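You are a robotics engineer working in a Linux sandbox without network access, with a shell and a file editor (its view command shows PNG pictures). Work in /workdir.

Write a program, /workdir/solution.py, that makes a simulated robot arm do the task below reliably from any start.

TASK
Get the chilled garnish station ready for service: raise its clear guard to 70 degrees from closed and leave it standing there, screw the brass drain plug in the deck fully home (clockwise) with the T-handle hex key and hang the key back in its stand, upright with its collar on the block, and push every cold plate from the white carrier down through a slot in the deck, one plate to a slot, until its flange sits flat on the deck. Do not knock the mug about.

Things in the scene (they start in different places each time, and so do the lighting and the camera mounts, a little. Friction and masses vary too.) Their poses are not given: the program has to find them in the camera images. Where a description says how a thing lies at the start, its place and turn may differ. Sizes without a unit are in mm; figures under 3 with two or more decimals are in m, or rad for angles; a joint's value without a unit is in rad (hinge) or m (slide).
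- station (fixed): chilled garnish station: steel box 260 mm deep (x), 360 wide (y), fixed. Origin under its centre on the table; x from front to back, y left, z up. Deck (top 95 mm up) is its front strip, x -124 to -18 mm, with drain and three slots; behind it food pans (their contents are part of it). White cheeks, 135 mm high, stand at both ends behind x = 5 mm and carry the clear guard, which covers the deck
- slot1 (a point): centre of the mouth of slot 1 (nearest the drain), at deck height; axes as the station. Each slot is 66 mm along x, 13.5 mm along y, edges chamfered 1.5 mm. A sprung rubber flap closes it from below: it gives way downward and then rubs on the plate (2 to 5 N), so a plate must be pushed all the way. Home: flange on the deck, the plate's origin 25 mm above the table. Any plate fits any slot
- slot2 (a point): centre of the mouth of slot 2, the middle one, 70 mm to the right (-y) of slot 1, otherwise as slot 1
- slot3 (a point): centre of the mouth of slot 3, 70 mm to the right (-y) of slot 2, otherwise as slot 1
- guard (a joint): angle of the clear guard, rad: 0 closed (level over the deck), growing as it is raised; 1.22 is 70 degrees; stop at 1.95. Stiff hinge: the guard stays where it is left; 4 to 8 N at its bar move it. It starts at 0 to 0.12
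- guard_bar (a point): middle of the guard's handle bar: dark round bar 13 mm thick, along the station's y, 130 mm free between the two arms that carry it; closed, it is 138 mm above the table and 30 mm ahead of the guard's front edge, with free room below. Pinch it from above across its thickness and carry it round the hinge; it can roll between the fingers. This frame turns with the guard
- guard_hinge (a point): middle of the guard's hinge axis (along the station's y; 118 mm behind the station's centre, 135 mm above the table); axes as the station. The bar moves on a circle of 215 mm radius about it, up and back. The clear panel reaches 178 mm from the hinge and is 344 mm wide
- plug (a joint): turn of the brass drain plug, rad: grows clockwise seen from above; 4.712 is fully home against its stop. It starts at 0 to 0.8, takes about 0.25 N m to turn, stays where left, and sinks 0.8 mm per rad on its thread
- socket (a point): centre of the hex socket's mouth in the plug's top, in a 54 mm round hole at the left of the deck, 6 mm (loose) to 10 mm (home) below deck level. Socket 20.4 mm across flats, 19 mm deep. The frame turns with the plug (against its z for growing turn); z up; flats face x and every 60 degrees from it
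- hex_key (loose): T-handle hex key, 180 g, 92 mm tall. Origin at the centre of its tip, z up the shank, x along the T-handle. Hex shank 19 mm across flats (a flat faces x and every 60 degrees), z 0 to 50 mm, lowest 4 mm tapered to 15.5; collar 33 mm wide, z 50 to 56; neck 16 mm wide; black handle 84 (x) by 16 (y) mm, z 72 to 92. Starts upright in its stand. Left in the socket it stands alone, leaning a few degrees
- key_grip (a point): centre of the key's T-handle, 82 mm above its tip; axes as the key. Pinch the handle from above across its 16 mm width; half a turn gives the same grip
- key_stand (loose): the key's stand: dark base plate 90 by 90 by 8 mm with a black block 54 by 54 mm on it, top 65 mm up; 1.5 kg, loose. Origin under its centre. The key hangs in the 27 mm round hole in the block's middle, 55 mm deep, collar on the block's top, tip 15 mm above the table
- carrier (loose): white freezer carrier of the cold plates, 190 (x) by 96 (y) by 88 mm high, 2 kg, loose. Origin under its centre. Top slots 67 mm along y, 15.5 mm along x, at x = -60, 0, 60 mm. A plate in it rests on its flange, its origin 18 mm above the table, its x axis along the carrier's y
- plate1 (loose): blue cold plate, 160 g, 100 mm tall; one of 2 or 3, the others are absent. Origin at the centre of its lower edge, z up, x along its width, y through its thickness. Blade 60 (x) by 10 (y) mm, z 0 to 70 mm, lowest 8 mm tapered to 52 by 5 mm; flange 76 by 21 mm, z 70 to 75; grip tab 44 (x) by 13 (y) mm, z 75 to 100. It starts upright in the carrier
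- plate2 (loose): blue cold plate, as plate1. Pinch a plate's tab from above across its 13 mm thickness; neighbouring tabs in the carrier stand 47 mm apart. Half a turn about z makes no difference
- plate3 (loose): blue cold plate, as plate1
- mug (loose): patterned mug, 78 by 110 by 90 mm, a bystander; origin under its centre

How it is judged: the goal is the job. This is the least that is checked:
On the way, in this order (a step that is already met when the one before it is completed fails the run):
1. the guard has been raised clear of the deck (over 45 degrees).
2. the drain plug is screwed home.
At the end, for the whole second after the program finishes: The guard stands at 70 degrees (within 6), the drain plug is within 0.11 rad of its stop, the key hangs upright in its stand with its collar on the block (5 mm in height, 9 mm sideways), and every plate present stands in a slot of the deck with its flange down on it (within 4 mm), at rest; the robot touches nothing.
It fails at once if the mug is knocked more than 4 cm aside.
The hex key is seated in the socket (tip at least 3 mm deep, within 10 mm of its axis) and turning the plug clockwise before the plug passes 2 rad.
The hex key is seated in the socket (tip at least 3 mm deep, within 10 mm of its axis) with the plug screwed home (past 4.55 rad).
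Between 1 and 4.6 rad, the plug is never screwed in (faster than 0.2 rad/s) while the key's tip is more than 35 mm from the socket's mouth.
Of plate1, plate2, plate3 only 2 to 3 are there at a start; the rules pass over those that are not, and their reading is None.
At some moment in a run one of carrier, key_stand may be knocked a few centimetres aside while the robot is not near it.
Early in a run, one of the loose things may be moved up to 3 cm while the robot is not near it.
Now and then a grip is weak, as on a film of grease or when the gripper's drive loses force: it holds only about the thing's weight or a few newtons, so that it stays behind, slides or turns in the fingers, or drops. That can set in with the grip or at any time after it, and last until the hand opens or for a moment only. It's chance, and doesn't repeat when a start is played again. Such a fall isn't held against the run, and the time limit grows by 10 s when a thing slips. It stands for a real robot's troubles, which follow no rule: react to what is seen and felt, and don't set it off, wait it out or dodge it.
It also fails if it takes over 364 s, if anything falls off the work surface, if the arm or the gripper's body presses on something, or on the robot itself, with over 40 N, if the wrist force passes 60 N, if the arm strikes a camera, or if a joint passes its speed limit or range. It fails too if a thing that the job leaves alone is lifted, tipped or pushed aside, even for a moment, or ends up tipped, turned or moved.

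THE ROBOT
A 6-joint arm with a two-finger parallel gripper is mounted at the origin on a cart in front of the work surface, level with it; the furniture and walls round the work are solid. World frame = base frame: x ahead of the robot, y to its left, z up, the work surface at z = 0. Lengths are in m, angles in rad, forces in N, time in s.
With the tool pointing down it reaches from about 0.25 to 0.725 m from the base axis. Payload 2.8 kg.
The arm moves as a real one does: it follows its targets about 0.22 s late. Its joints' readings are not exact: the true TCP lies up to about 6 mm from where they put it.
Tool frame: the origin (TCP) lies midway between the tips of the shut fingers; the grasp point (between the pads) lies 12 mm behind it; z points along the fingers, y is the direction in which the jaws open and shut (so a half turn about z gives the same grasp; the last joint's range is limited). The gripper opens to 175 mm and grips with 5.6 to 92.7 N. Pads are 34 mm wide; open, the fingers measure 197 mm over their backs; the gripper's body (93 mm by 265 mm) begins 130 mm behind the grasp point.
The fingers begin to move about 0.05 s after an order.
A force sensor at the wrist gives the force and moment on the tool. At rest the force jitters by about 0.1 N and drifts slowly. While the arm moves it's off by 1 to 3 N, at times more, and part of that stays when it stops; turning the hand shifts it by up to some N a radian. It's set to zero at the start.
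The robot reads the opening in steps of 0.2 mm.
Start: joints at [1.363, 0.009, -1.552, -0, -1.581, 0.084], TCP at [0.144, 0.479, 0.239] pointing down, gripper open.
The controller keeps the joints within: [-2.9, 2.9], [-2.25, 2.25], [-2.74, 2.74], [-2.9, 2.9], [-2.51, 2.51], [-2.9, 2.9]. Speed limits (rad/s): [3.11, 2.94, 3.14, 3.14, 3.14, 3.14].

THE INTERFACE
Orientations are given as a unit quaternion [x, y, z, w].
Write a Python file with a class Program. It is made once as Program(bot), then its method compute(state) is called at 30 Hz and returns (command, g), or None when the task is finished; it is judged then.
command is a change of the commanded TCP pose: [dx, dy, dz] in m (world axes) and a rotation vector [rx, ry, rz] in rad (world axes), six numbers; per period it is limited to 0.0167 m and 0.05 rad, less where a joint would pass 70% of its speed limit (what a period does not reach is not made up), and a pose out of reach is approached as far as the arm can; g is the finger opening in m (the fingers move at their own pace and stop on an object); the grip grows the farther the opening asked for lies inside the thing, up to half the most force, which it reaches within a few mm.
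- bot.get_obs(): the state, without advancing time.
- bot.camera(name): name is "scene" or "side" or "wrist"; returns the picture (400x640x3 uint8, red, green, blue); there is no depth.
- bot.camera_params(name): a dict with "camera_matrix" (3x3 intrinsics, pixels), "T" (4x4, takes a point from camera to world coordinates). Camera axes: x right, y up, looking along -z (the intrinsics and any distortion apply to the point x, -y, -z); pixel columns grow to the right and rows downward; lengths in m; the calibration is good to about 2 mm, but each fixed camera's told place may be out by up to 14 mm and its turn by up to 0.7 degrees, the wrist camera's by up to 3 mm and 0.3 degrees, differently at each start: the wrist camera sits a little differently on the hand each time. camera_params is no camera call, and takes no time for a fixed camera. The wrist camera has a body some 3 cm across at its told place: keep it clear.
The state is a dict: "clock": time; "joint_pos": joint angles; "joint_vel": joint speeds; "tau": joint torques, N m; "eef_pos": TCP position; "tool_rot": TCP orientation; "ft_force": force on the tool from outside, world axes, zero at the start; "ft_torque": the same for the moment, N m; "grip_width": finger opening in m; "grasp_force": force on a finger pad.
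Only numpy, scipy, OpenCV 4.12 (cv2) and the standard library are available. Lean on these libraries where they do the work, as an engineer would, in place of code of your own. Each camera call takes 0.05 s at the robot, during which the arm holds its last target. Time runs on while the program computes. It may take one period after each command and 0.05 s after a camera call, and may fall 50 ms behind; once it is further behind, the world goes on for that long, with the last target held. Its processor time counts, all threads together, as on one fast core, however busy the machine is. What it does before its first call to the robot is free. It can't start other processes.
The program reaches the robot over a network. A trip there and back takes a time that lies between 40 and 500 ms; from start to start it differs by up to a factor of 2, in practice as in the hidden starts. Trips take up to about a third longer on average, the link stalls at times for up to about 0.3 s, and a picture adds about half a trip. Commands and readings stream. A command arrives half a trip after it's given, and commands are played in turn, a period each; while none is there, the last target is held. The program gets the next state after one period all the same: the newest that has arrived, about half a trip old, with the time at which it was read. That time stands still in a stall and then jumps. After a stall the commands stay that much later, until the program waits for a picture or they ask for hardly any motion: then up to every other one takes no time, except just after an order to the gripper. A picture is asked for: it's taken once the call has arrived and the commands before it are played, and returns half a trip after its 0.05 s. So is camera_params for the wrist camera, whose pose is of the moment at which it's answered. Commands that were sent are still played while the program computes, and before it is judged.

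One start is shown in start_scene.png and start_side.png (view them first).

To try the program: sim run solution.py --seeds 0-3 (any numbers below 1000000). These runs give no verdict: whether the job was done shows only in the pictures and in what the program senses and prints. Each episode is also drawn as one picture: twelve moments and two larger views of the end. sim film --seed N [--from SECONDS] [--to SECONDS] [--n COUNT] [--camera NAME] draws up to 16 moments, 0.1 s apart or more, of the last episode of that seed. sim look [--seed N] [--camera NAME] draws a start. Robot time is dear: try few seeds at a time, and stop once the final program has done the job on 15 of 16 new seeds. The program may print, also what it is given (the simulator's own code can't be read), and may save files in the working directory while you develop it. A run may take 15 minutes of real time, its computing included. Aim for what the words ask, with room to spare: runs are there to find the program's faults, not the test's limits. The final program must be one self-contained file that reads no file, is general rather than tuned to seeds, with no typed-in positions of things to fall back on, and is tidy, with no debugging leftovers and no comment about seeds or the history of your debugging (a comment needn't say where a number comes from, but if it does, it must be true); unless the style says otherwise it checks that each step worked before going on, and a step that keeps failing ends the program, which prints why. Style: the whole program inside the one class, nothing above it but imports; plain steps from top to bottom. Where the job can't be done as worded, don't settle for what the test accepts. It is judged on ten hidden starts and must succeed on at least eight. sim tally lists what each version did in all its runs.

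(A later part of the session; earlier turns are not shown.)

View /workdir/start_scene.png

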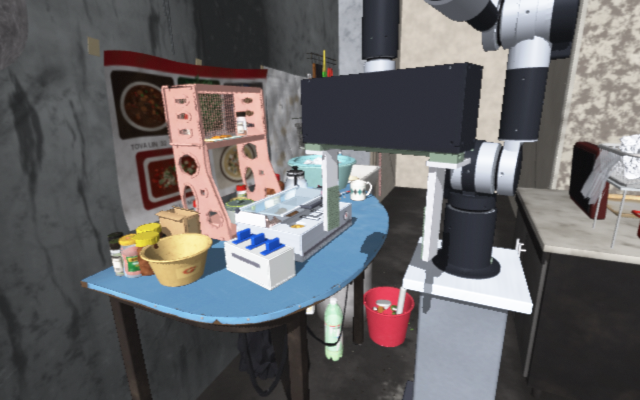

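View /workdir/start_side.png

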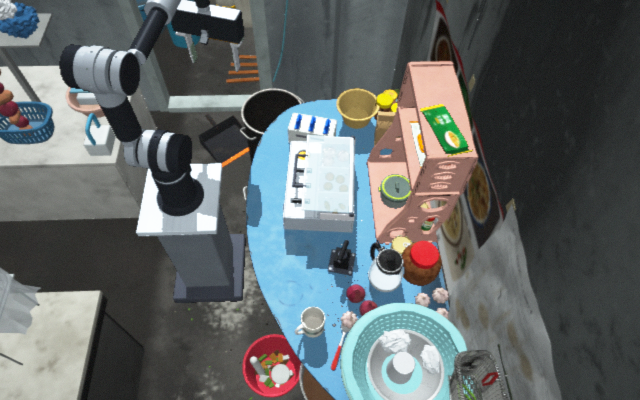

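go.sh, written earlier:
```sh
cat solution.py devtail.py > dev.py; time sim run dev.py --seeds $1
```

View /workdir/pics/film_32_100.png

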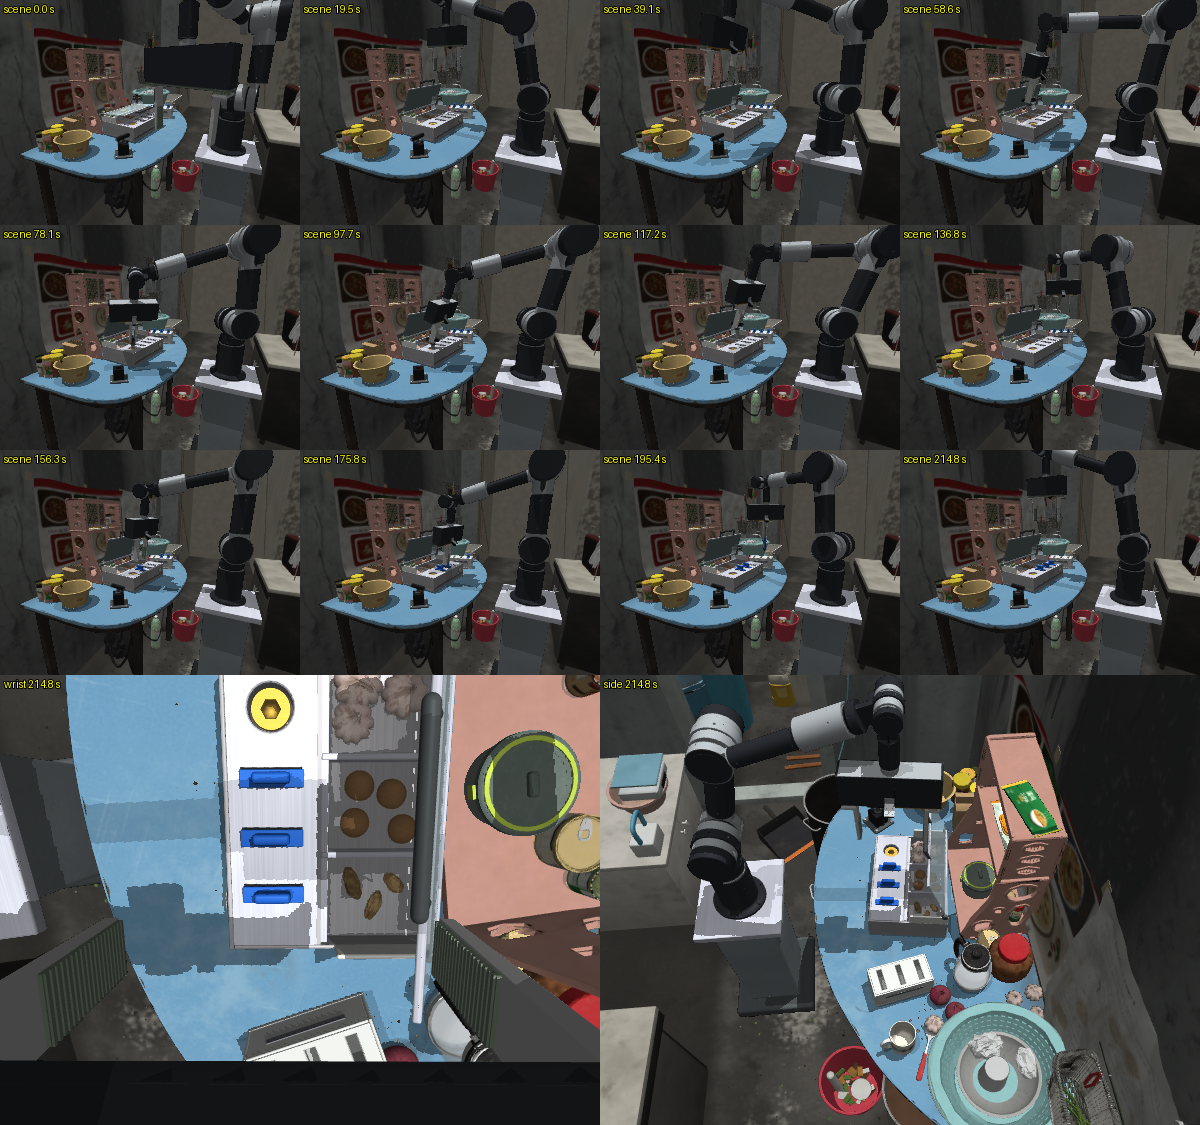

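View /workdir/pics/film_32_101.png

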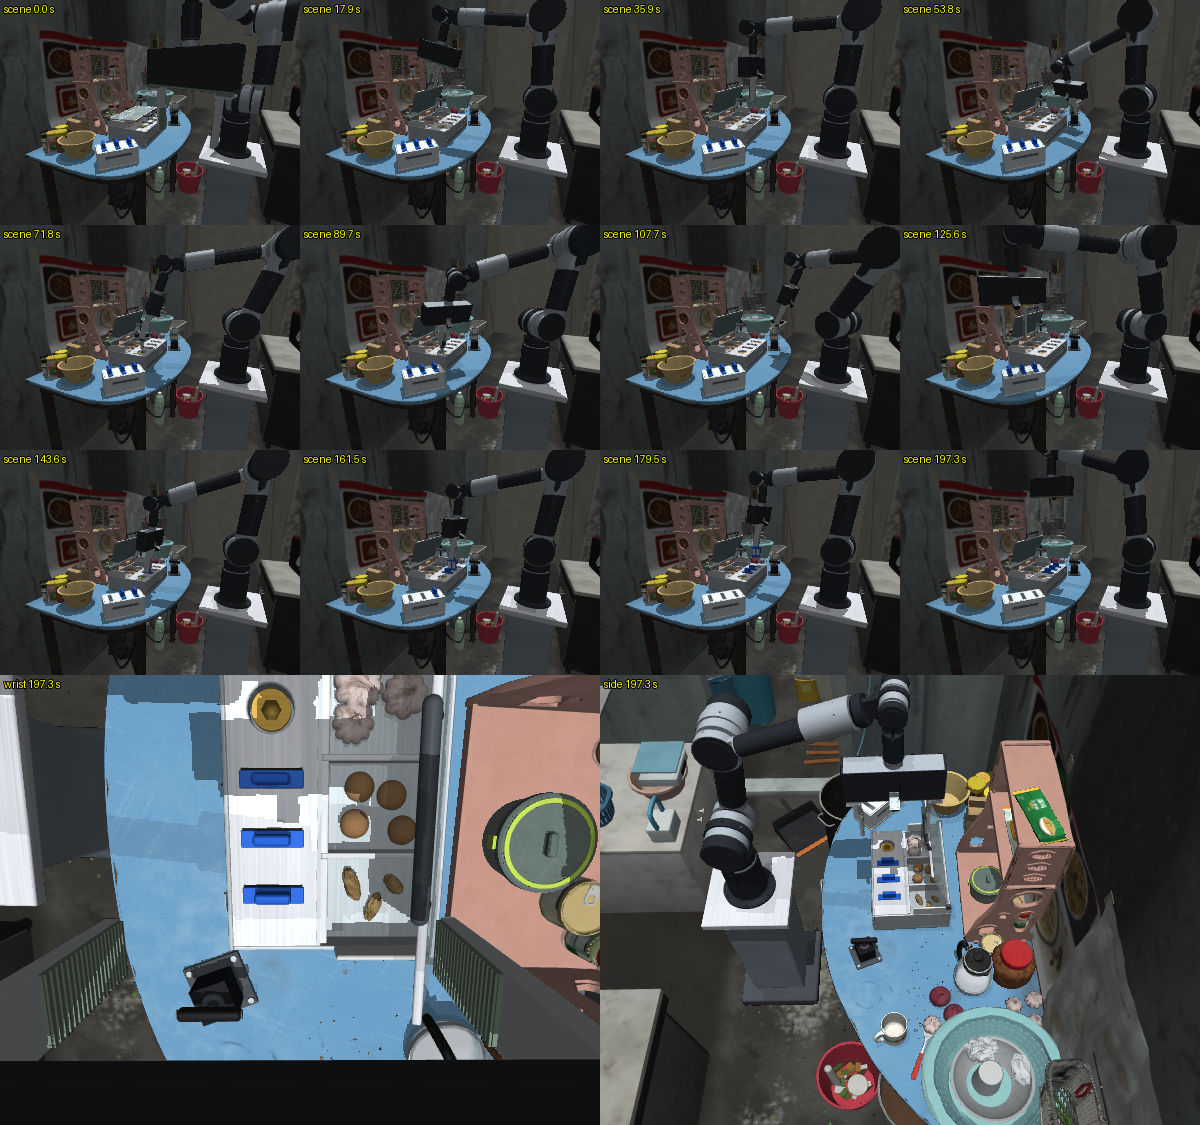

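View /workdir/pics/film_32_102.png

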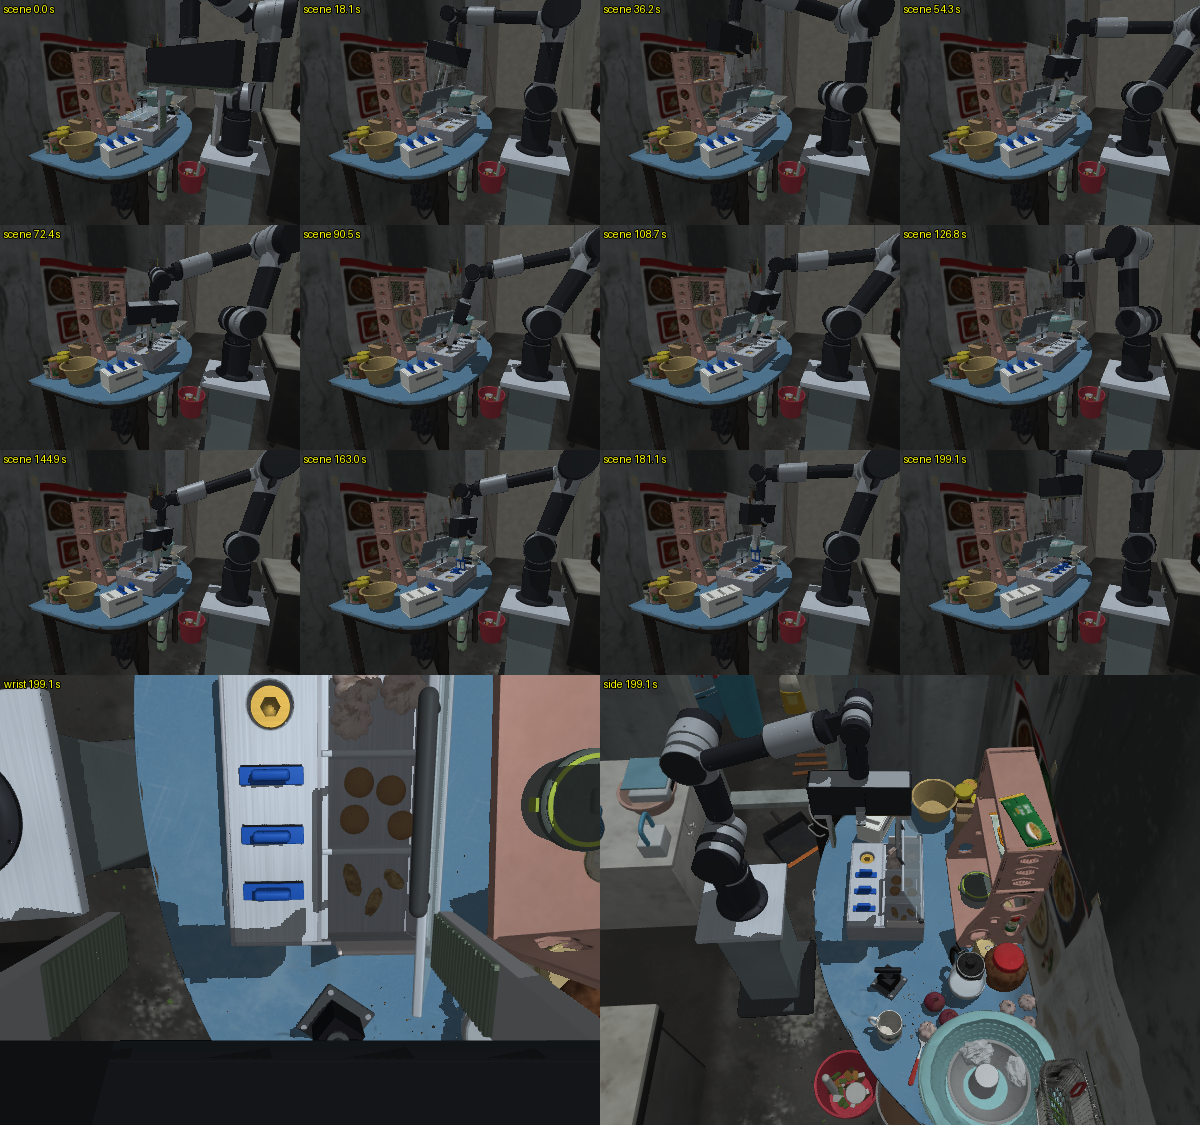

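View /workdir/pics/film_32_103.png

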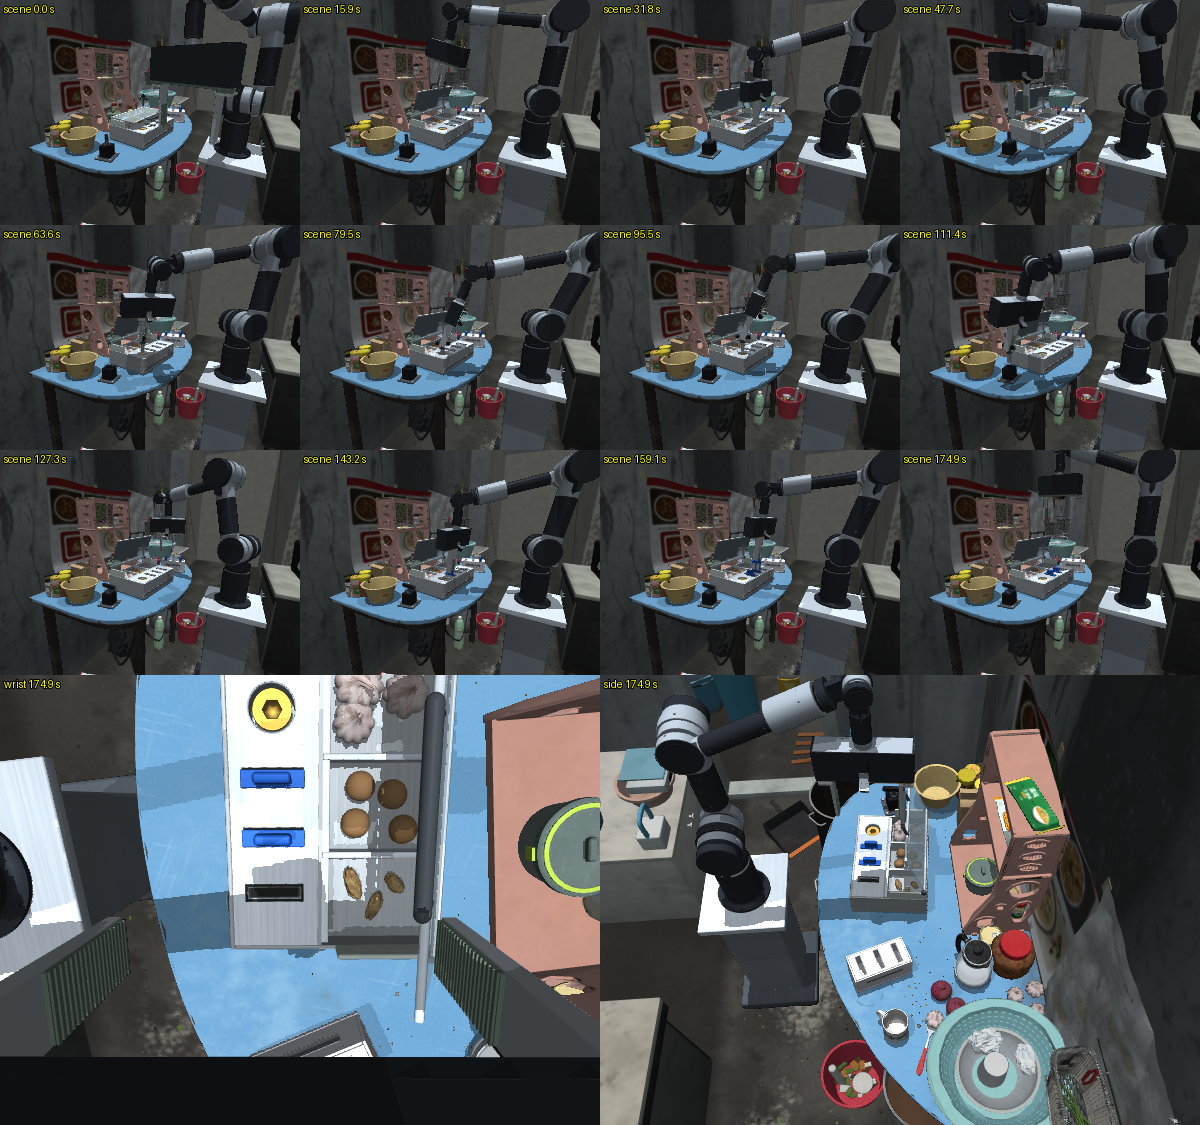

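```bash
cd /workdir && sim film --seed 101 --from 34 --to 64 --n 16 --camera scene; for s in 104-107 108-111; do sim run solution.py --seeds $s 2>&1 | tee f_$s.log; sim tally | tail -1; done
```

```text
picture: /workdir/pics/part_7_101.png
seed 104: ran (191.57 s, 1.77 s of it while the program computed)
  peaks (forces smoothed over 0.04 s; joint_speed as a share of its limit): {'wrist_N': 23.63, 'joint_speed': 0.49}
  printed:
    The guard stands at 69.6 degrees.
    The plug is home; it reads 4.709 rad.
    The key hangs in its stand.
    A plate is home; its flange reads +0.3 mm from the deck.
    A plate is home; its flange reads -0.9 mm from the deck.
    A plate is home; its flange reads -0.8 mm from the deck.
    The guard stands at 69.8 degrees.
    The station is ready.
seed 105: ran (176.37 s, 1.97 s of it while the program computed)
  peaks (forces smoothed over 0.04 s; joint_speed as a share of its limit): {'wrist_N': 24.47, 'joint_speed': 0.51}
  printed:
    The guard stands at 69.8 degrees.
    The plug is home; it reads 4.710 rad.
    The key hangs in its stand.
    A plate is home; its flange reads +1.5 mm from the deck.
    A plate is home; its flange reads +0.6 mm from the deck.
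    The guard stands at 70.1 degrees.
    The station is ready.
seed 106: ran (217.05 s, 1.85 s of it while the program computed)
  peaks (forces smoothed over 0.04 s; joint_speed as a share of its limit): {'wrist_N': 29.0, 'joint_speed': 0.51}
  printed:
    The guard stands at 70.1 degrees.
    The plug is home; it reads 4.719 rad.
    The key hangs in its stand.
    A plate is home; its flange reads +0.3 mm from the deck.
    A plate is home; its flange reads -0.0 mm from the deck.
    A plate is home; its flange reads -0.6 mm from the deck.
    The guard stands at 69.8 degrees.
    The station is ready.
seed 107: ran (200.19 s, 2.07 s of it while the program computed)
  peaks (forces smoothed over 0.04 s; joint_speed as a share of its limit): {'wrist_N': 28.09, 'joint_speed': 0.52}
  printed:
    The guard stands at 68.9 degrees.
    The plug is home; it reads 4.710 rad.
    The key hangs in its stand.
    Plate: it is no longer where it was seen
    A plate is home; its flange reads +1.6 mm from the deck.
    A plate is home; its flange reads -0.6 mm from the deck.
    A plate is home; its flange reads -0.4 mm from the deck.
    The guard stands at 68.6 degrees.
    The station is ready.
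seed 104 drawn, picture: /workdir/pics/film_36_104.png
seed 105 drawn, picture: /workdir/pics/film_36_105.png
seed 106 drawn, picture: /workdir/pics/film_36_106.png
seed 107 drawn, picture: /workdir/pics/film_36_107.png
4 run
version 10, solution.py as it stands: 8 runs, on seeds 100-107; peak wrist force 29 N, highest fall 0 mm, largest shift of a thing to be left alone 47 mm
seed 108: ran (156.04 s, 1.82 s of it while the program computed)
  peaks (forces smoothed over 0.04 s; joint_speed as a share of its limit): {'wrist_N': 19.6, 'joint_speed': 0.52}
  printed:
    The guard stands at 69.2 degrees.
    The plug is home; it reads 4.720 rad.
    The key hangs in its stand.
    Stopped: cannot find the way into the slot
seed 109: ran (181.88 s, 2.13 s of it while the program computed)
  peaks (forces smoothed over 0.04 s; joint_speed as a share of its limit): {'wrist_N': 21.33, 'joint_speed': 0.49}
  printed:
    The guard stands at 70.1 degrees.
    The plug is home; it reads 4.710 rad.
    The key hangs in its stand.
    The grip feels weak; closing again.
    A plate is home; its flange reads +0.8 mm from the deck.
    The grip feels weak; closing again.
    A plate is home; its flange reads +0.9 mm from the deck.
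    The guard stands at 70.5 degrees.
    The station is ready.
seed 110: ran (202.48 s, 1.9 s of it while the program computed)
  peaks (forces smoothed over 0.04 s; joint_speed as a share of its limit): {'wrist_N': 25.32, 'joint_speed': 0.5}
  printed:
    The guard stands at 69.8 degrees.
    The plug is home; it reads 4.713 rad.
    The key hangs in its stand.
    The grip feels weak; closing again.
    A plate is home; its flange reads -0.0 mm from the deck.
    A plate is home; its flange reads +0.5 mm from the deck.
    A plate is home; its flange reads +0.1 mm from the deck.
    The guard stands at 69.2 degrees.
    The station is ready.
seed 111: ran (157.84 s, 2.34 s of it while the program computed)
  peaks (forces smoothed over 0.04 s; joint_speed as a share of its limit): {'wrist_N': 22.24, 'joint_speed': 0.53}
  printed:
    The guard stands at 70.4 degrees.
    Key: the grip went weak
    The plug is home; it reads 4.721 rad.
    The key hangs in its stand.
    Opening the guard wider for now.
    The guard stands at 88.2 degrees.
    Stopped: no grip clears the guard
seed 108 drawn, picture: /workdir/pics/film_40_108.png
seed 109 drawn, picture: /workdir/pics/film_40_109.png
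seed 110 drawn, picture: /workdir/pics/film_40_110.png
seed 111 drawn, picture: /workdir/pics/film_40_111.png
4 run
version 10, solution.py as it stands: 12 runs, on seeds 100-111; peak wrist force 29 N, highest fall 0 mm, largest shift of a thing to be left alone 61 mm
```

View /workdir/pics/film_40_108.png

View /workdir/pics/film_40_111.png

View /workdir/pics/part_7_101.png

```bash
cd /workdir && sim film --seed 108 --from 118 --to 148 --n 16 --camera wrist; sim film --seed 111 --from 100 --to 157 --n 16 --camera side; cat devtail.py go.sh mc3.py ov.py plot.py
```

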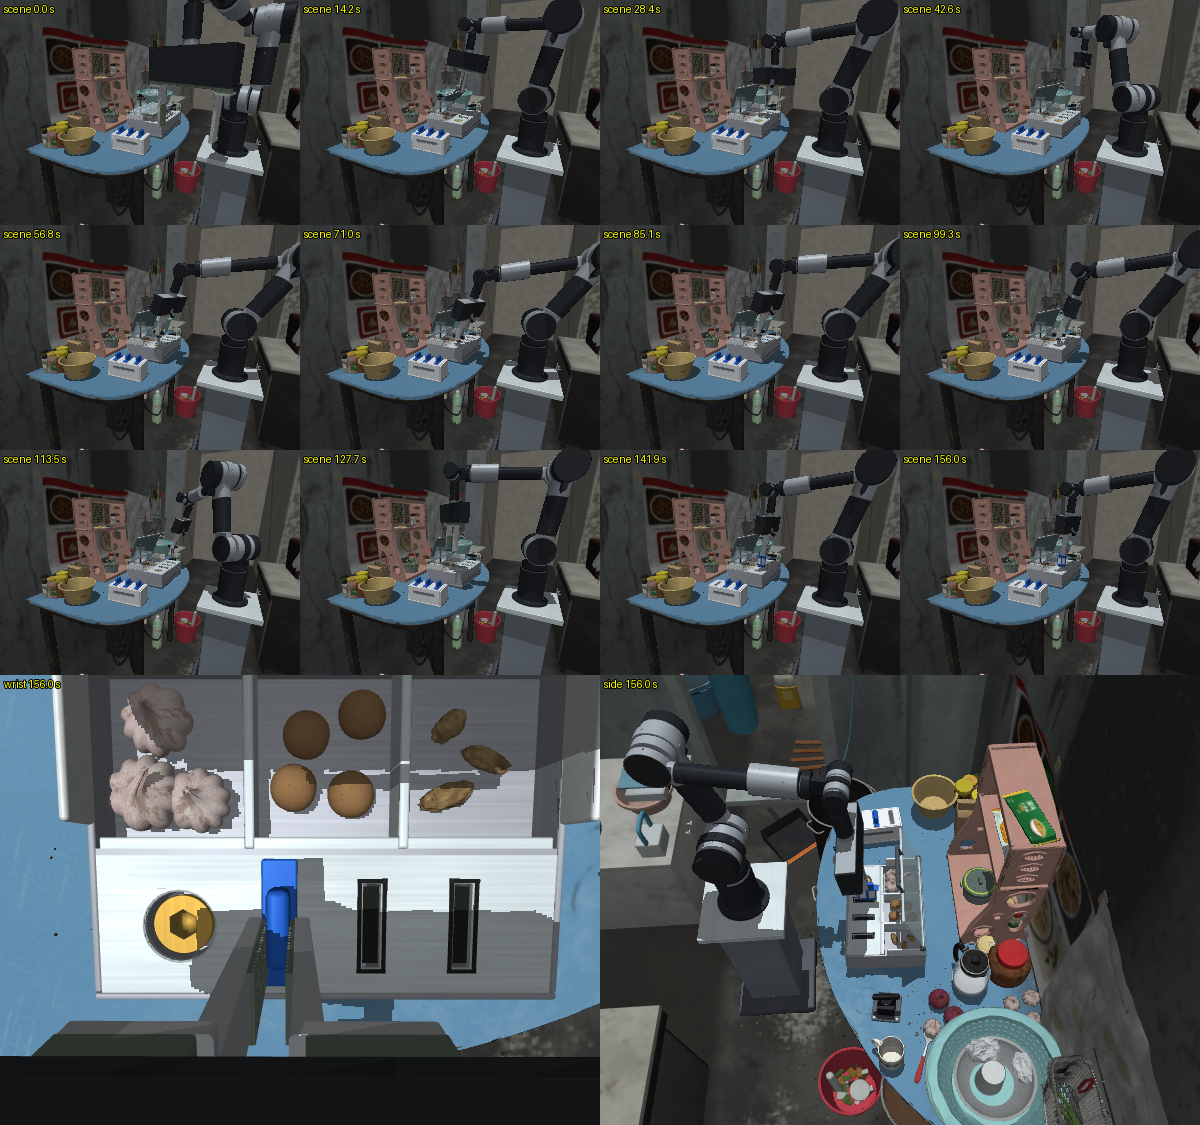

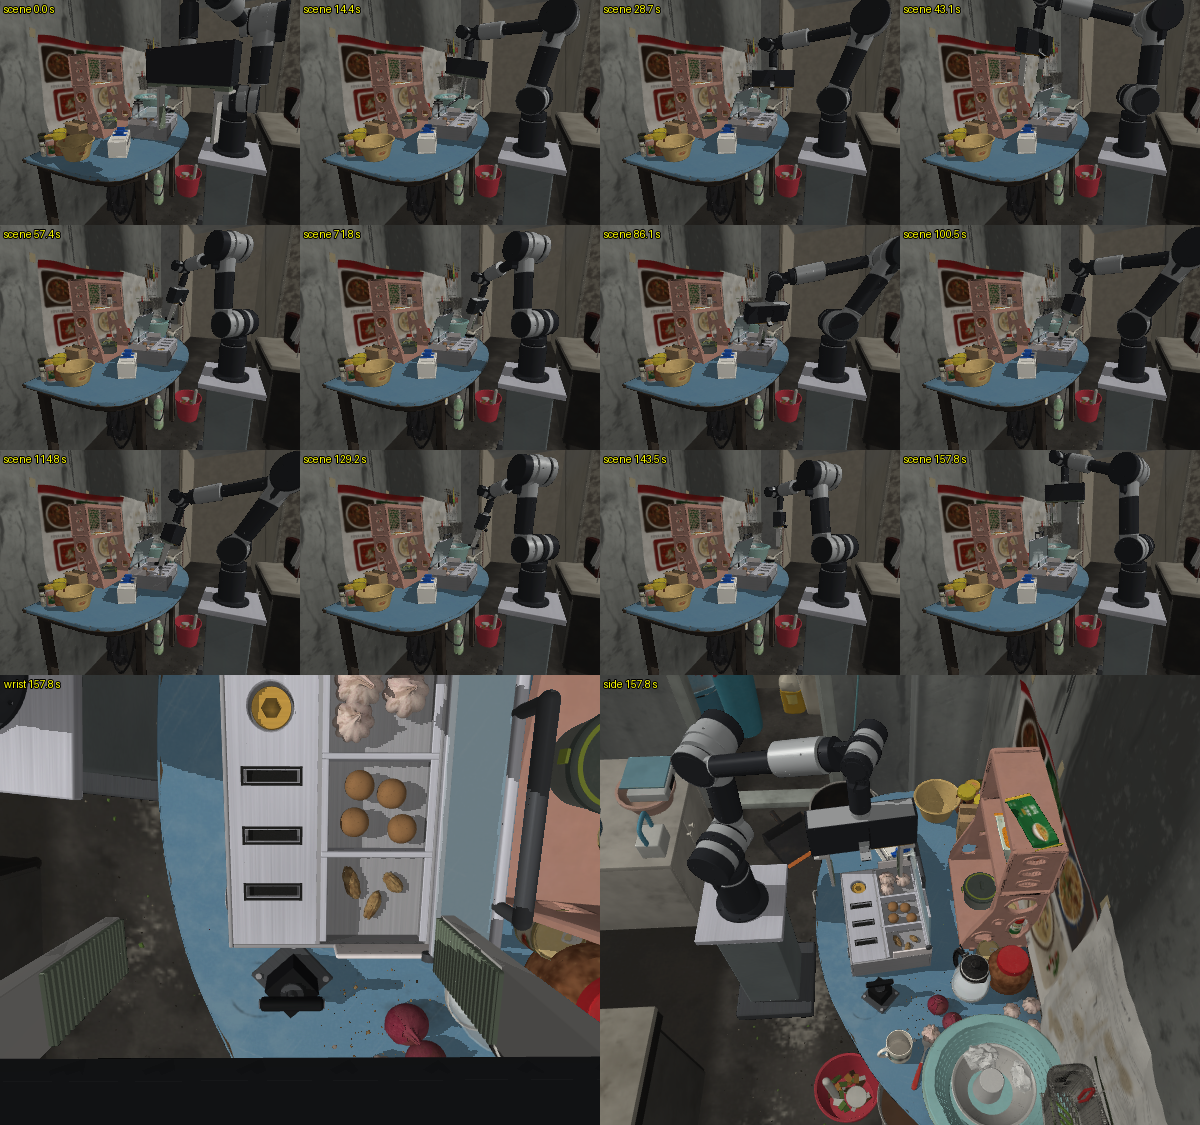

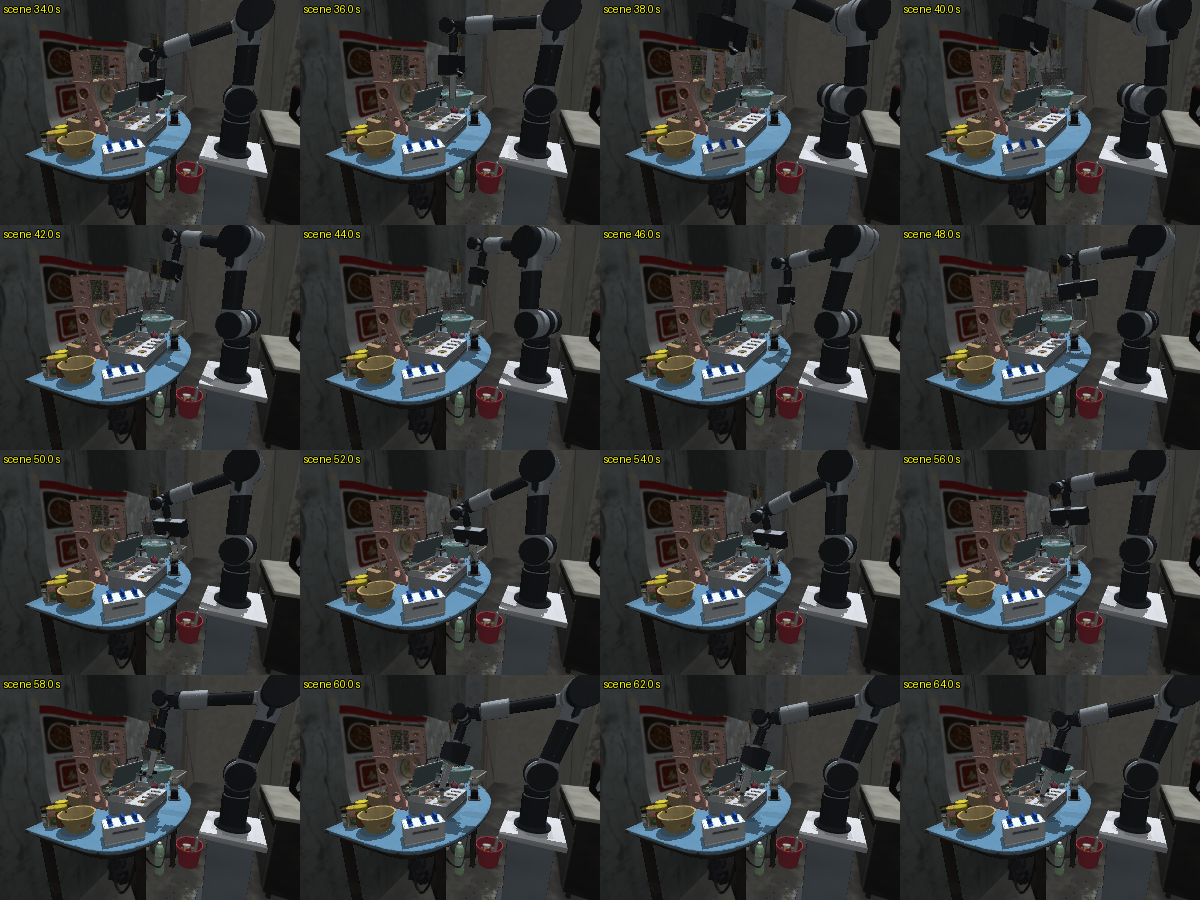

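```text
picture: /workdir/pics/part_8_108.png
picture: /workdir/pics/part_9_111.png


import pickle, sys, time, traceback
np.set_printoptions(precision=4, suppress=True, linewidth=200)
Base = Program
class Program(Base):
    def __init__(s, bot):
        super().__init__(bot); s.log=[]; s.shots=[]; s.fits=[]; s.cpu=0
    def tag(s):
        g=s.steps; n=[]
        while g is not None and hasattr(g,'gi_code'):
            n.append(g.gi_code.co_name); g=g.gi_yieldfrom
        return '/'.join(n[1:])
    def compute(s, st):
        t=time.process_time()
        try: r=super().compute(st)
        except Exception: traceback.print_exc(file=sys.stdout); r=None
        s.cpu+=time.process_time()-t
        s.log.append(dict(st,q=s.coordinates(s.target),tag=s.tag(),g=s.opening))
        if not hasattr(s,'f'):
            name='d/r_%04d.pkl'%(int(abs(s.mount[0,3]*1e6+s.mount[1,3]*3e6))%10000); print('log',name,'trip',round(s.trip,3)); s.f=open(name,'wb'); s.k=0
        if r is None or len(s.log)>=10:
            pickle.dump((s.log,s.shots[s.k:],s.fits,s.lens,s.mount),s.f); s.f.flush(); s.log=[]; s.fits=[]; s.k=len(s.shots)
        if r is None: print('cpu',round(s.cpu,1))
        return r
    def develop(s,image,tool):
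        d=super().develop(image,tool); d['n']=len(s.shots); s.shots.append((image,tool,s.state['clock'],s.mount.copy())); return d
    def fit(s,shots,edges,place,spreads,reach=4):
        x,m=super().fit(shots,edges,place,spreads,reach)
        for sh in shots: s.fits.append((sh['n'],s.project(sh,edges,*place(x))[0],m,place(x)[0]))
        return x,m
    def note(s,*a):
        def f(v):
            if isinstance(v,np.ndarray) and v.shape==(4,4): return '[%.1f %.1f %.1f yaw %.1f tilt %.1f]'%(*(v[:3,3]*1e3),np.degrees(s.yaw_of(v)),np.degrees(np.arccos(min(1,abs(v[2,2])))))
            if isinstance(v,(float,np.floating)): return '%.3f'%v
            return str(v)
        print('%.1f #%d'%(s.state['clock'],len(s.shots)-1),*map(f,a))
cat solution.py devtail.py > dev.py; time sim run dev.py --seeds $1
from u import *
import solution,collections
p=solution.Program(None);L,S,F,p.lens,p.mount=rd('9595');p.socket_offset=np.zeros(3);p.plug=.4;p.trip=.2
def nothing(*a,**k):
    return False
    yield
for n in ('settle','wait','fingers_ready','pinch'): setattr(p,n,nothing)
def press(pose,l):
    yield from p.move(pose,.05); return False
p.press=press
p.state=dict(grip_width=0,grasp_force=46,ft_force=np.zeros(3));p.tool=lambda:p.target
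def follow(g,name):
    r=1;lim=-9;pq=p.joints(p.target);sp=0;res='done'
    try:
        for i,c in enumerate(g):
            q=p.joints(p.target);sp=max(sp,abs(q-pq).max()*30);pq=q;lim=max(lim,(abs(q)-p.JOINT_LIMITS).max(),.1+q[2])
            if i%3==0:
                J=p.JOINT_LIMITS;p.JOINT_LIMITS=J+9;x=p.room(p.target);r=min(r,x if x>-1 else 1);p.JOINT_LIMITS=J
    except (p.Regrip,p.Failed) as e: res=str(e)[:30]
    bad=r<.006 or lim>.04 or sp>2.05
    C[name,res,bool(bad)]+=1
    if bad: print(name,np.round([r,lim,sp],3),info)
    return res
rng=np.random.default_rng(1);C=collections.Counter()
for i in range(500):
    p.guard=1.22
    p.station=p.frame(rng.uniform(.5,.61),rng.uniform(-.11,.07),-.003,rng.uniform(-.15,.15))
    side=rng.choice([-1,1]);o=p.frame(rng.uniform(.41,.65),rng.uniform(.2,.40) if side>0 else -rng.uniform(.26,.43),-.003,rng.uniform(-3.14,3.14))
    r=np.linalg.inv(p.station)@o;info=np.r_[r[:2,3]*1e3,np.degrees(p.yaw_of(r)),np.hypot(*o[:2,3])*1e3].round()
    seat=p.socket()@p.frame(z=-.016);key=o@p.frame(z=.015)
    if p.gap_to_station(o)>.05 and np.hypot(*o[:2,3])<.725:
        c=p.choose_grip(key,.063,p.KEY_TILTS,seat)
        p.target=p.hand(p.upright(o,.2,0)@p.frame(-.075))
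        if c:
            follow(p.travel(p.frame(z=.08)@c[0]@c[1]),'key approach');p.in_hand=np.linalg.inv(c[1]);lo,hi=p.stroke_limits();C['range',round(np.arcsin(c[1][2,0]),2),bool(hi-lo>1.257)]+=1
        elif follow(p.turn_key_in_stand(key,seat),'spin')=='done':
            p.guard=p.GUARD_WIDE;C['wide',bool(p.choose_grip(key,.063,p.KEY_TILTS,seat))]+=1;p.guard=1.22
        if i%4==0:
            p.target=p.hand(p.upright(o,.2,0)@p.frame(-.075));p.look=lambda v:(yield from p.move(v)) ; 
            g=p.measure_guard();p.locate=lambda *a:(_ for _ in ()).throw(p.Failed('ok'));follow(g,'to guard')
    if i%4==0:
        ly=p.frame(rng.uniform(.38,.58),rng.uniform(-.35,.35),0,rng.uniform(-3.14,3.14));g=p.gap_to_station(ly)
        if g>.06 or (g<-.03 and (np.linalg.inv(p.station)@ly)[0,3]<-.04):
            ly[2,3]=.006+(.095 if g<0 else 0);r=np.linalg.inv(p.station)@ly;info=np.r_[r[:3,3]*1e3,np.degrees(p.yaw_of(r))].round()
            m=p.station@p.frame(p.ROW_X,-.105,.095);p.target=p.hand(p.upright(ly,.2-ly[2,3],0)@p.frame(-.075))
            def seq():
                yield from p.stand_plate_up(ly,m); yield from p.move(p.frame(z=.05)@p.target);yield from p.rise(.21);yield from p.move(p.hand(m@p.frame(-.075,0,.115)))
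            follow(seq(),'fallen')
for k,v in sorted(C.items(),key=str):print(k,v)
import pickle,sys,cv2,numpy as np
log,shots,fits,lens,mount=__import__('u').rd(sys.argv[1])
ids=[int(x) for x in sys.argv[2].split(',')] if len(sys.argv)>2 and sys.argv[2]!='all' else range(len(shots))
crop=len(sys.argv)>3; out=[]
for i in ids:
    k=3 if crop else 1
    im=cv2.resize((255*(shots[i][0][...,::-1]/255)**.75).astype('u1'),None,fx=k,fy=k,interpolation=cv2.INTER_CUBIC);pp=[]
    for n,px,m,*_ in fits:
        if n==i:
            pp.append(px)
            for u in px[::1 if crop else 2]: cv2.circle(im,tuple(np.round((u+.5)*k-.5).astype(int).tolist()),1 if crop else 0,(0,0,255),-1)
    if crop:
        c=(pp[-1].mean(0) if pp else np.array([320,200]))*k; im=cv2.getRectSubPix(im,(640,640),(float(c[0]),float(c[1])))
    elif len(ids)>12: im=cv2.resize(im,(480,300),interpolation=cv2.INTER_AREA)
    cv2.putText(im,f'#{i} {shots[i][2]:.0f}s',(5,20),0,.6,(0,255,255),2);out.append(im)
c=4 if len(ids)>12 else min(3,len(ids))
while len(out)%c: out.append(out[0]*0)
cv2.imwrite('m1.png',np.vstack([np.hstack(out[i:i+c]) for i in range(0,len(out),c)]))
import pickle,sys,numpy as np
np.set_printoptions(precision=4,suppress=True,linewidth=200)
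l=__import__('u').rd(sys.argv[1])[0]
a,b,k=float(sys.argv[2]),float(sys.argv[3]),int(sys.argv[4])
f=lambda v,p=1:' '.join(f'{x:7.{p}f}' for x in v)
for s in [s for s in l if a<=s['clock']<=b][::k]:
    print(f"{s['clock']:6.2f} {s['tag'][-26:]:26} cmd",f(s['q'][:3]*1e3),f"{np.degrees(s['q'][3]):6.1f}",'err',f((s['eef_pos']-s['q'][:3])*1e3),'F',f(s['ft_force']),'M',f(s['ft_torque'],2),f"w {s['grip_width']*1e3:5.1f} g {s['g']*1e3:5.1f} gf {s['grasp_force']:5.1f}")
```

View /workdir/pics/part_8_108.png

```bash
cd /workdir && sim film --seed 108 --from 128 --to 143 --n 16 --camera side;  sim film --seed 111 --from 36 --to 51 --n 16 --camera wrist
```

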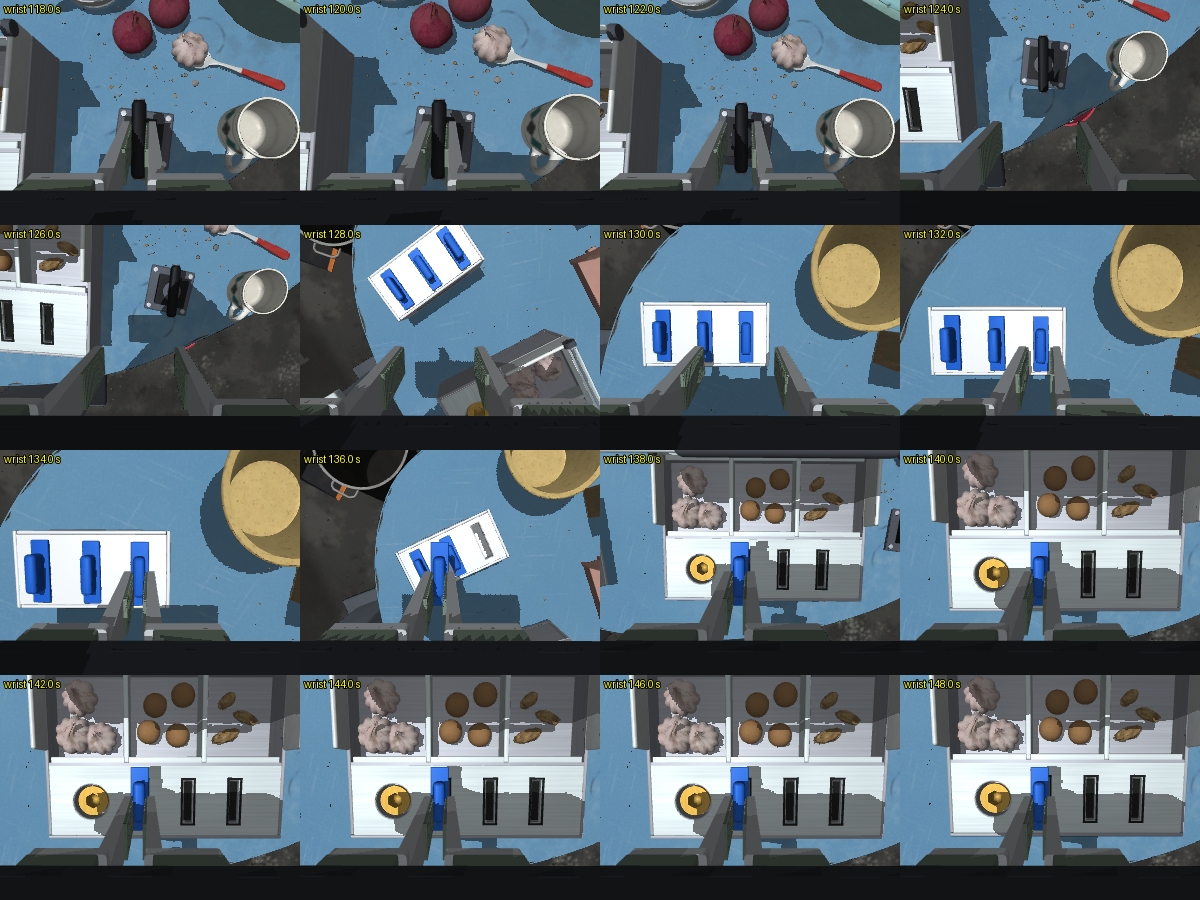

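```text
picture: /workdir/pics/part_10_108.png
picture: /workdir/pics/part_11_111.png
```

View /workdir/pics/part_11_111.png

```bash
cd /workdir && sim film --seed 108 --from 133 --to 142 --n 4 --camera wrist; sim film --seed 108 --from 141 --to 156 --n 4 --camera scene; python -c "
import cv2
a=cv2.imread('pics/film_40_108.png'); print(a.shape)
cv2.imwrite('m1.png',np.hstack([cv2.resize(a[820:1040,140:420],None,fx=3,fy=3,interpolation=cv2.INTER_CUBIC),cv2.resize(a[800:1020,780:960],None,fx=3,fy=3,interpolation=cv2.INTER_CUBIC)])) if (np:=__import__('numpy')) else 0"
```

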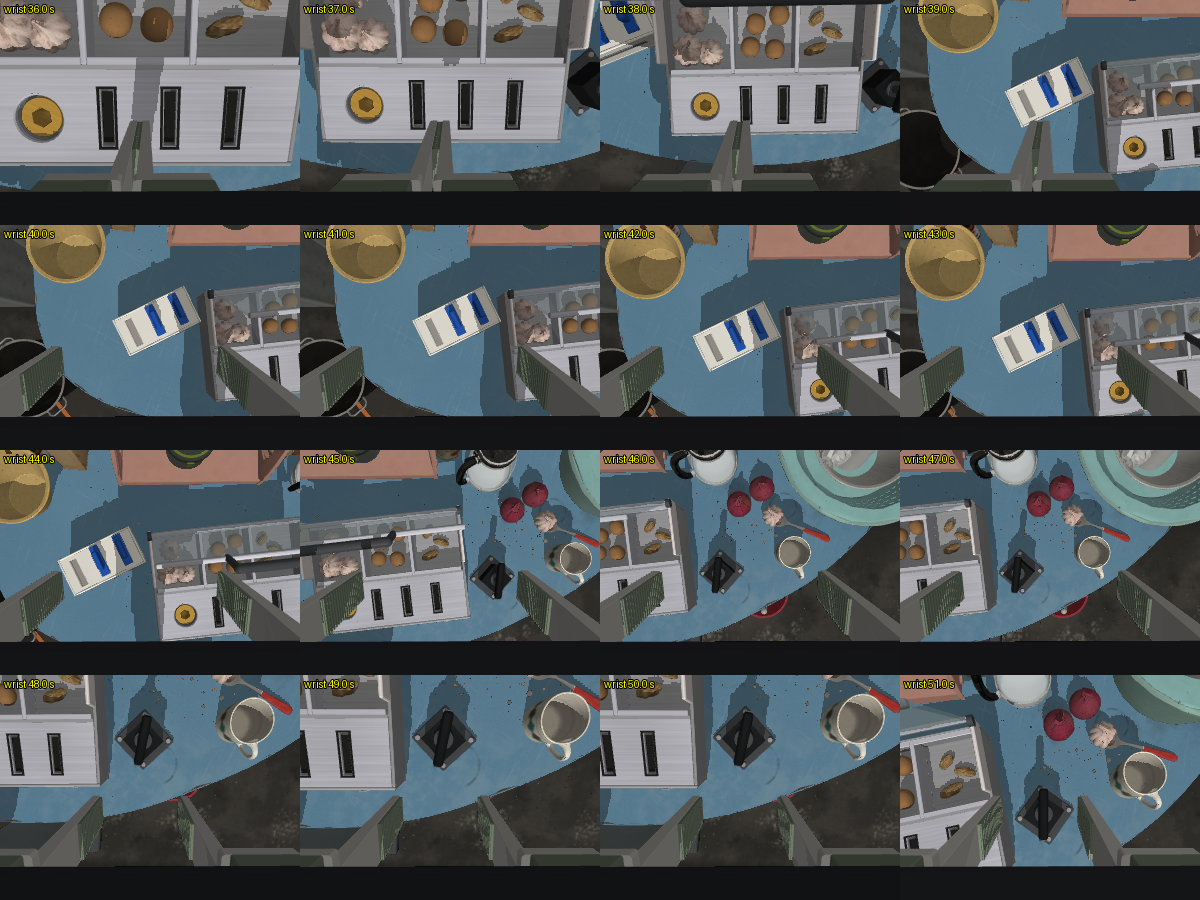

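```text
picture: /workdir/pics/part_12_108.png
picture: /workdir/pics/part_13_108.png
(1125, 1200, 3)
```

View /workdir/pics/part_12_108.png

View /workdir/m1.png

View /workdir/pics/part_13_108.png

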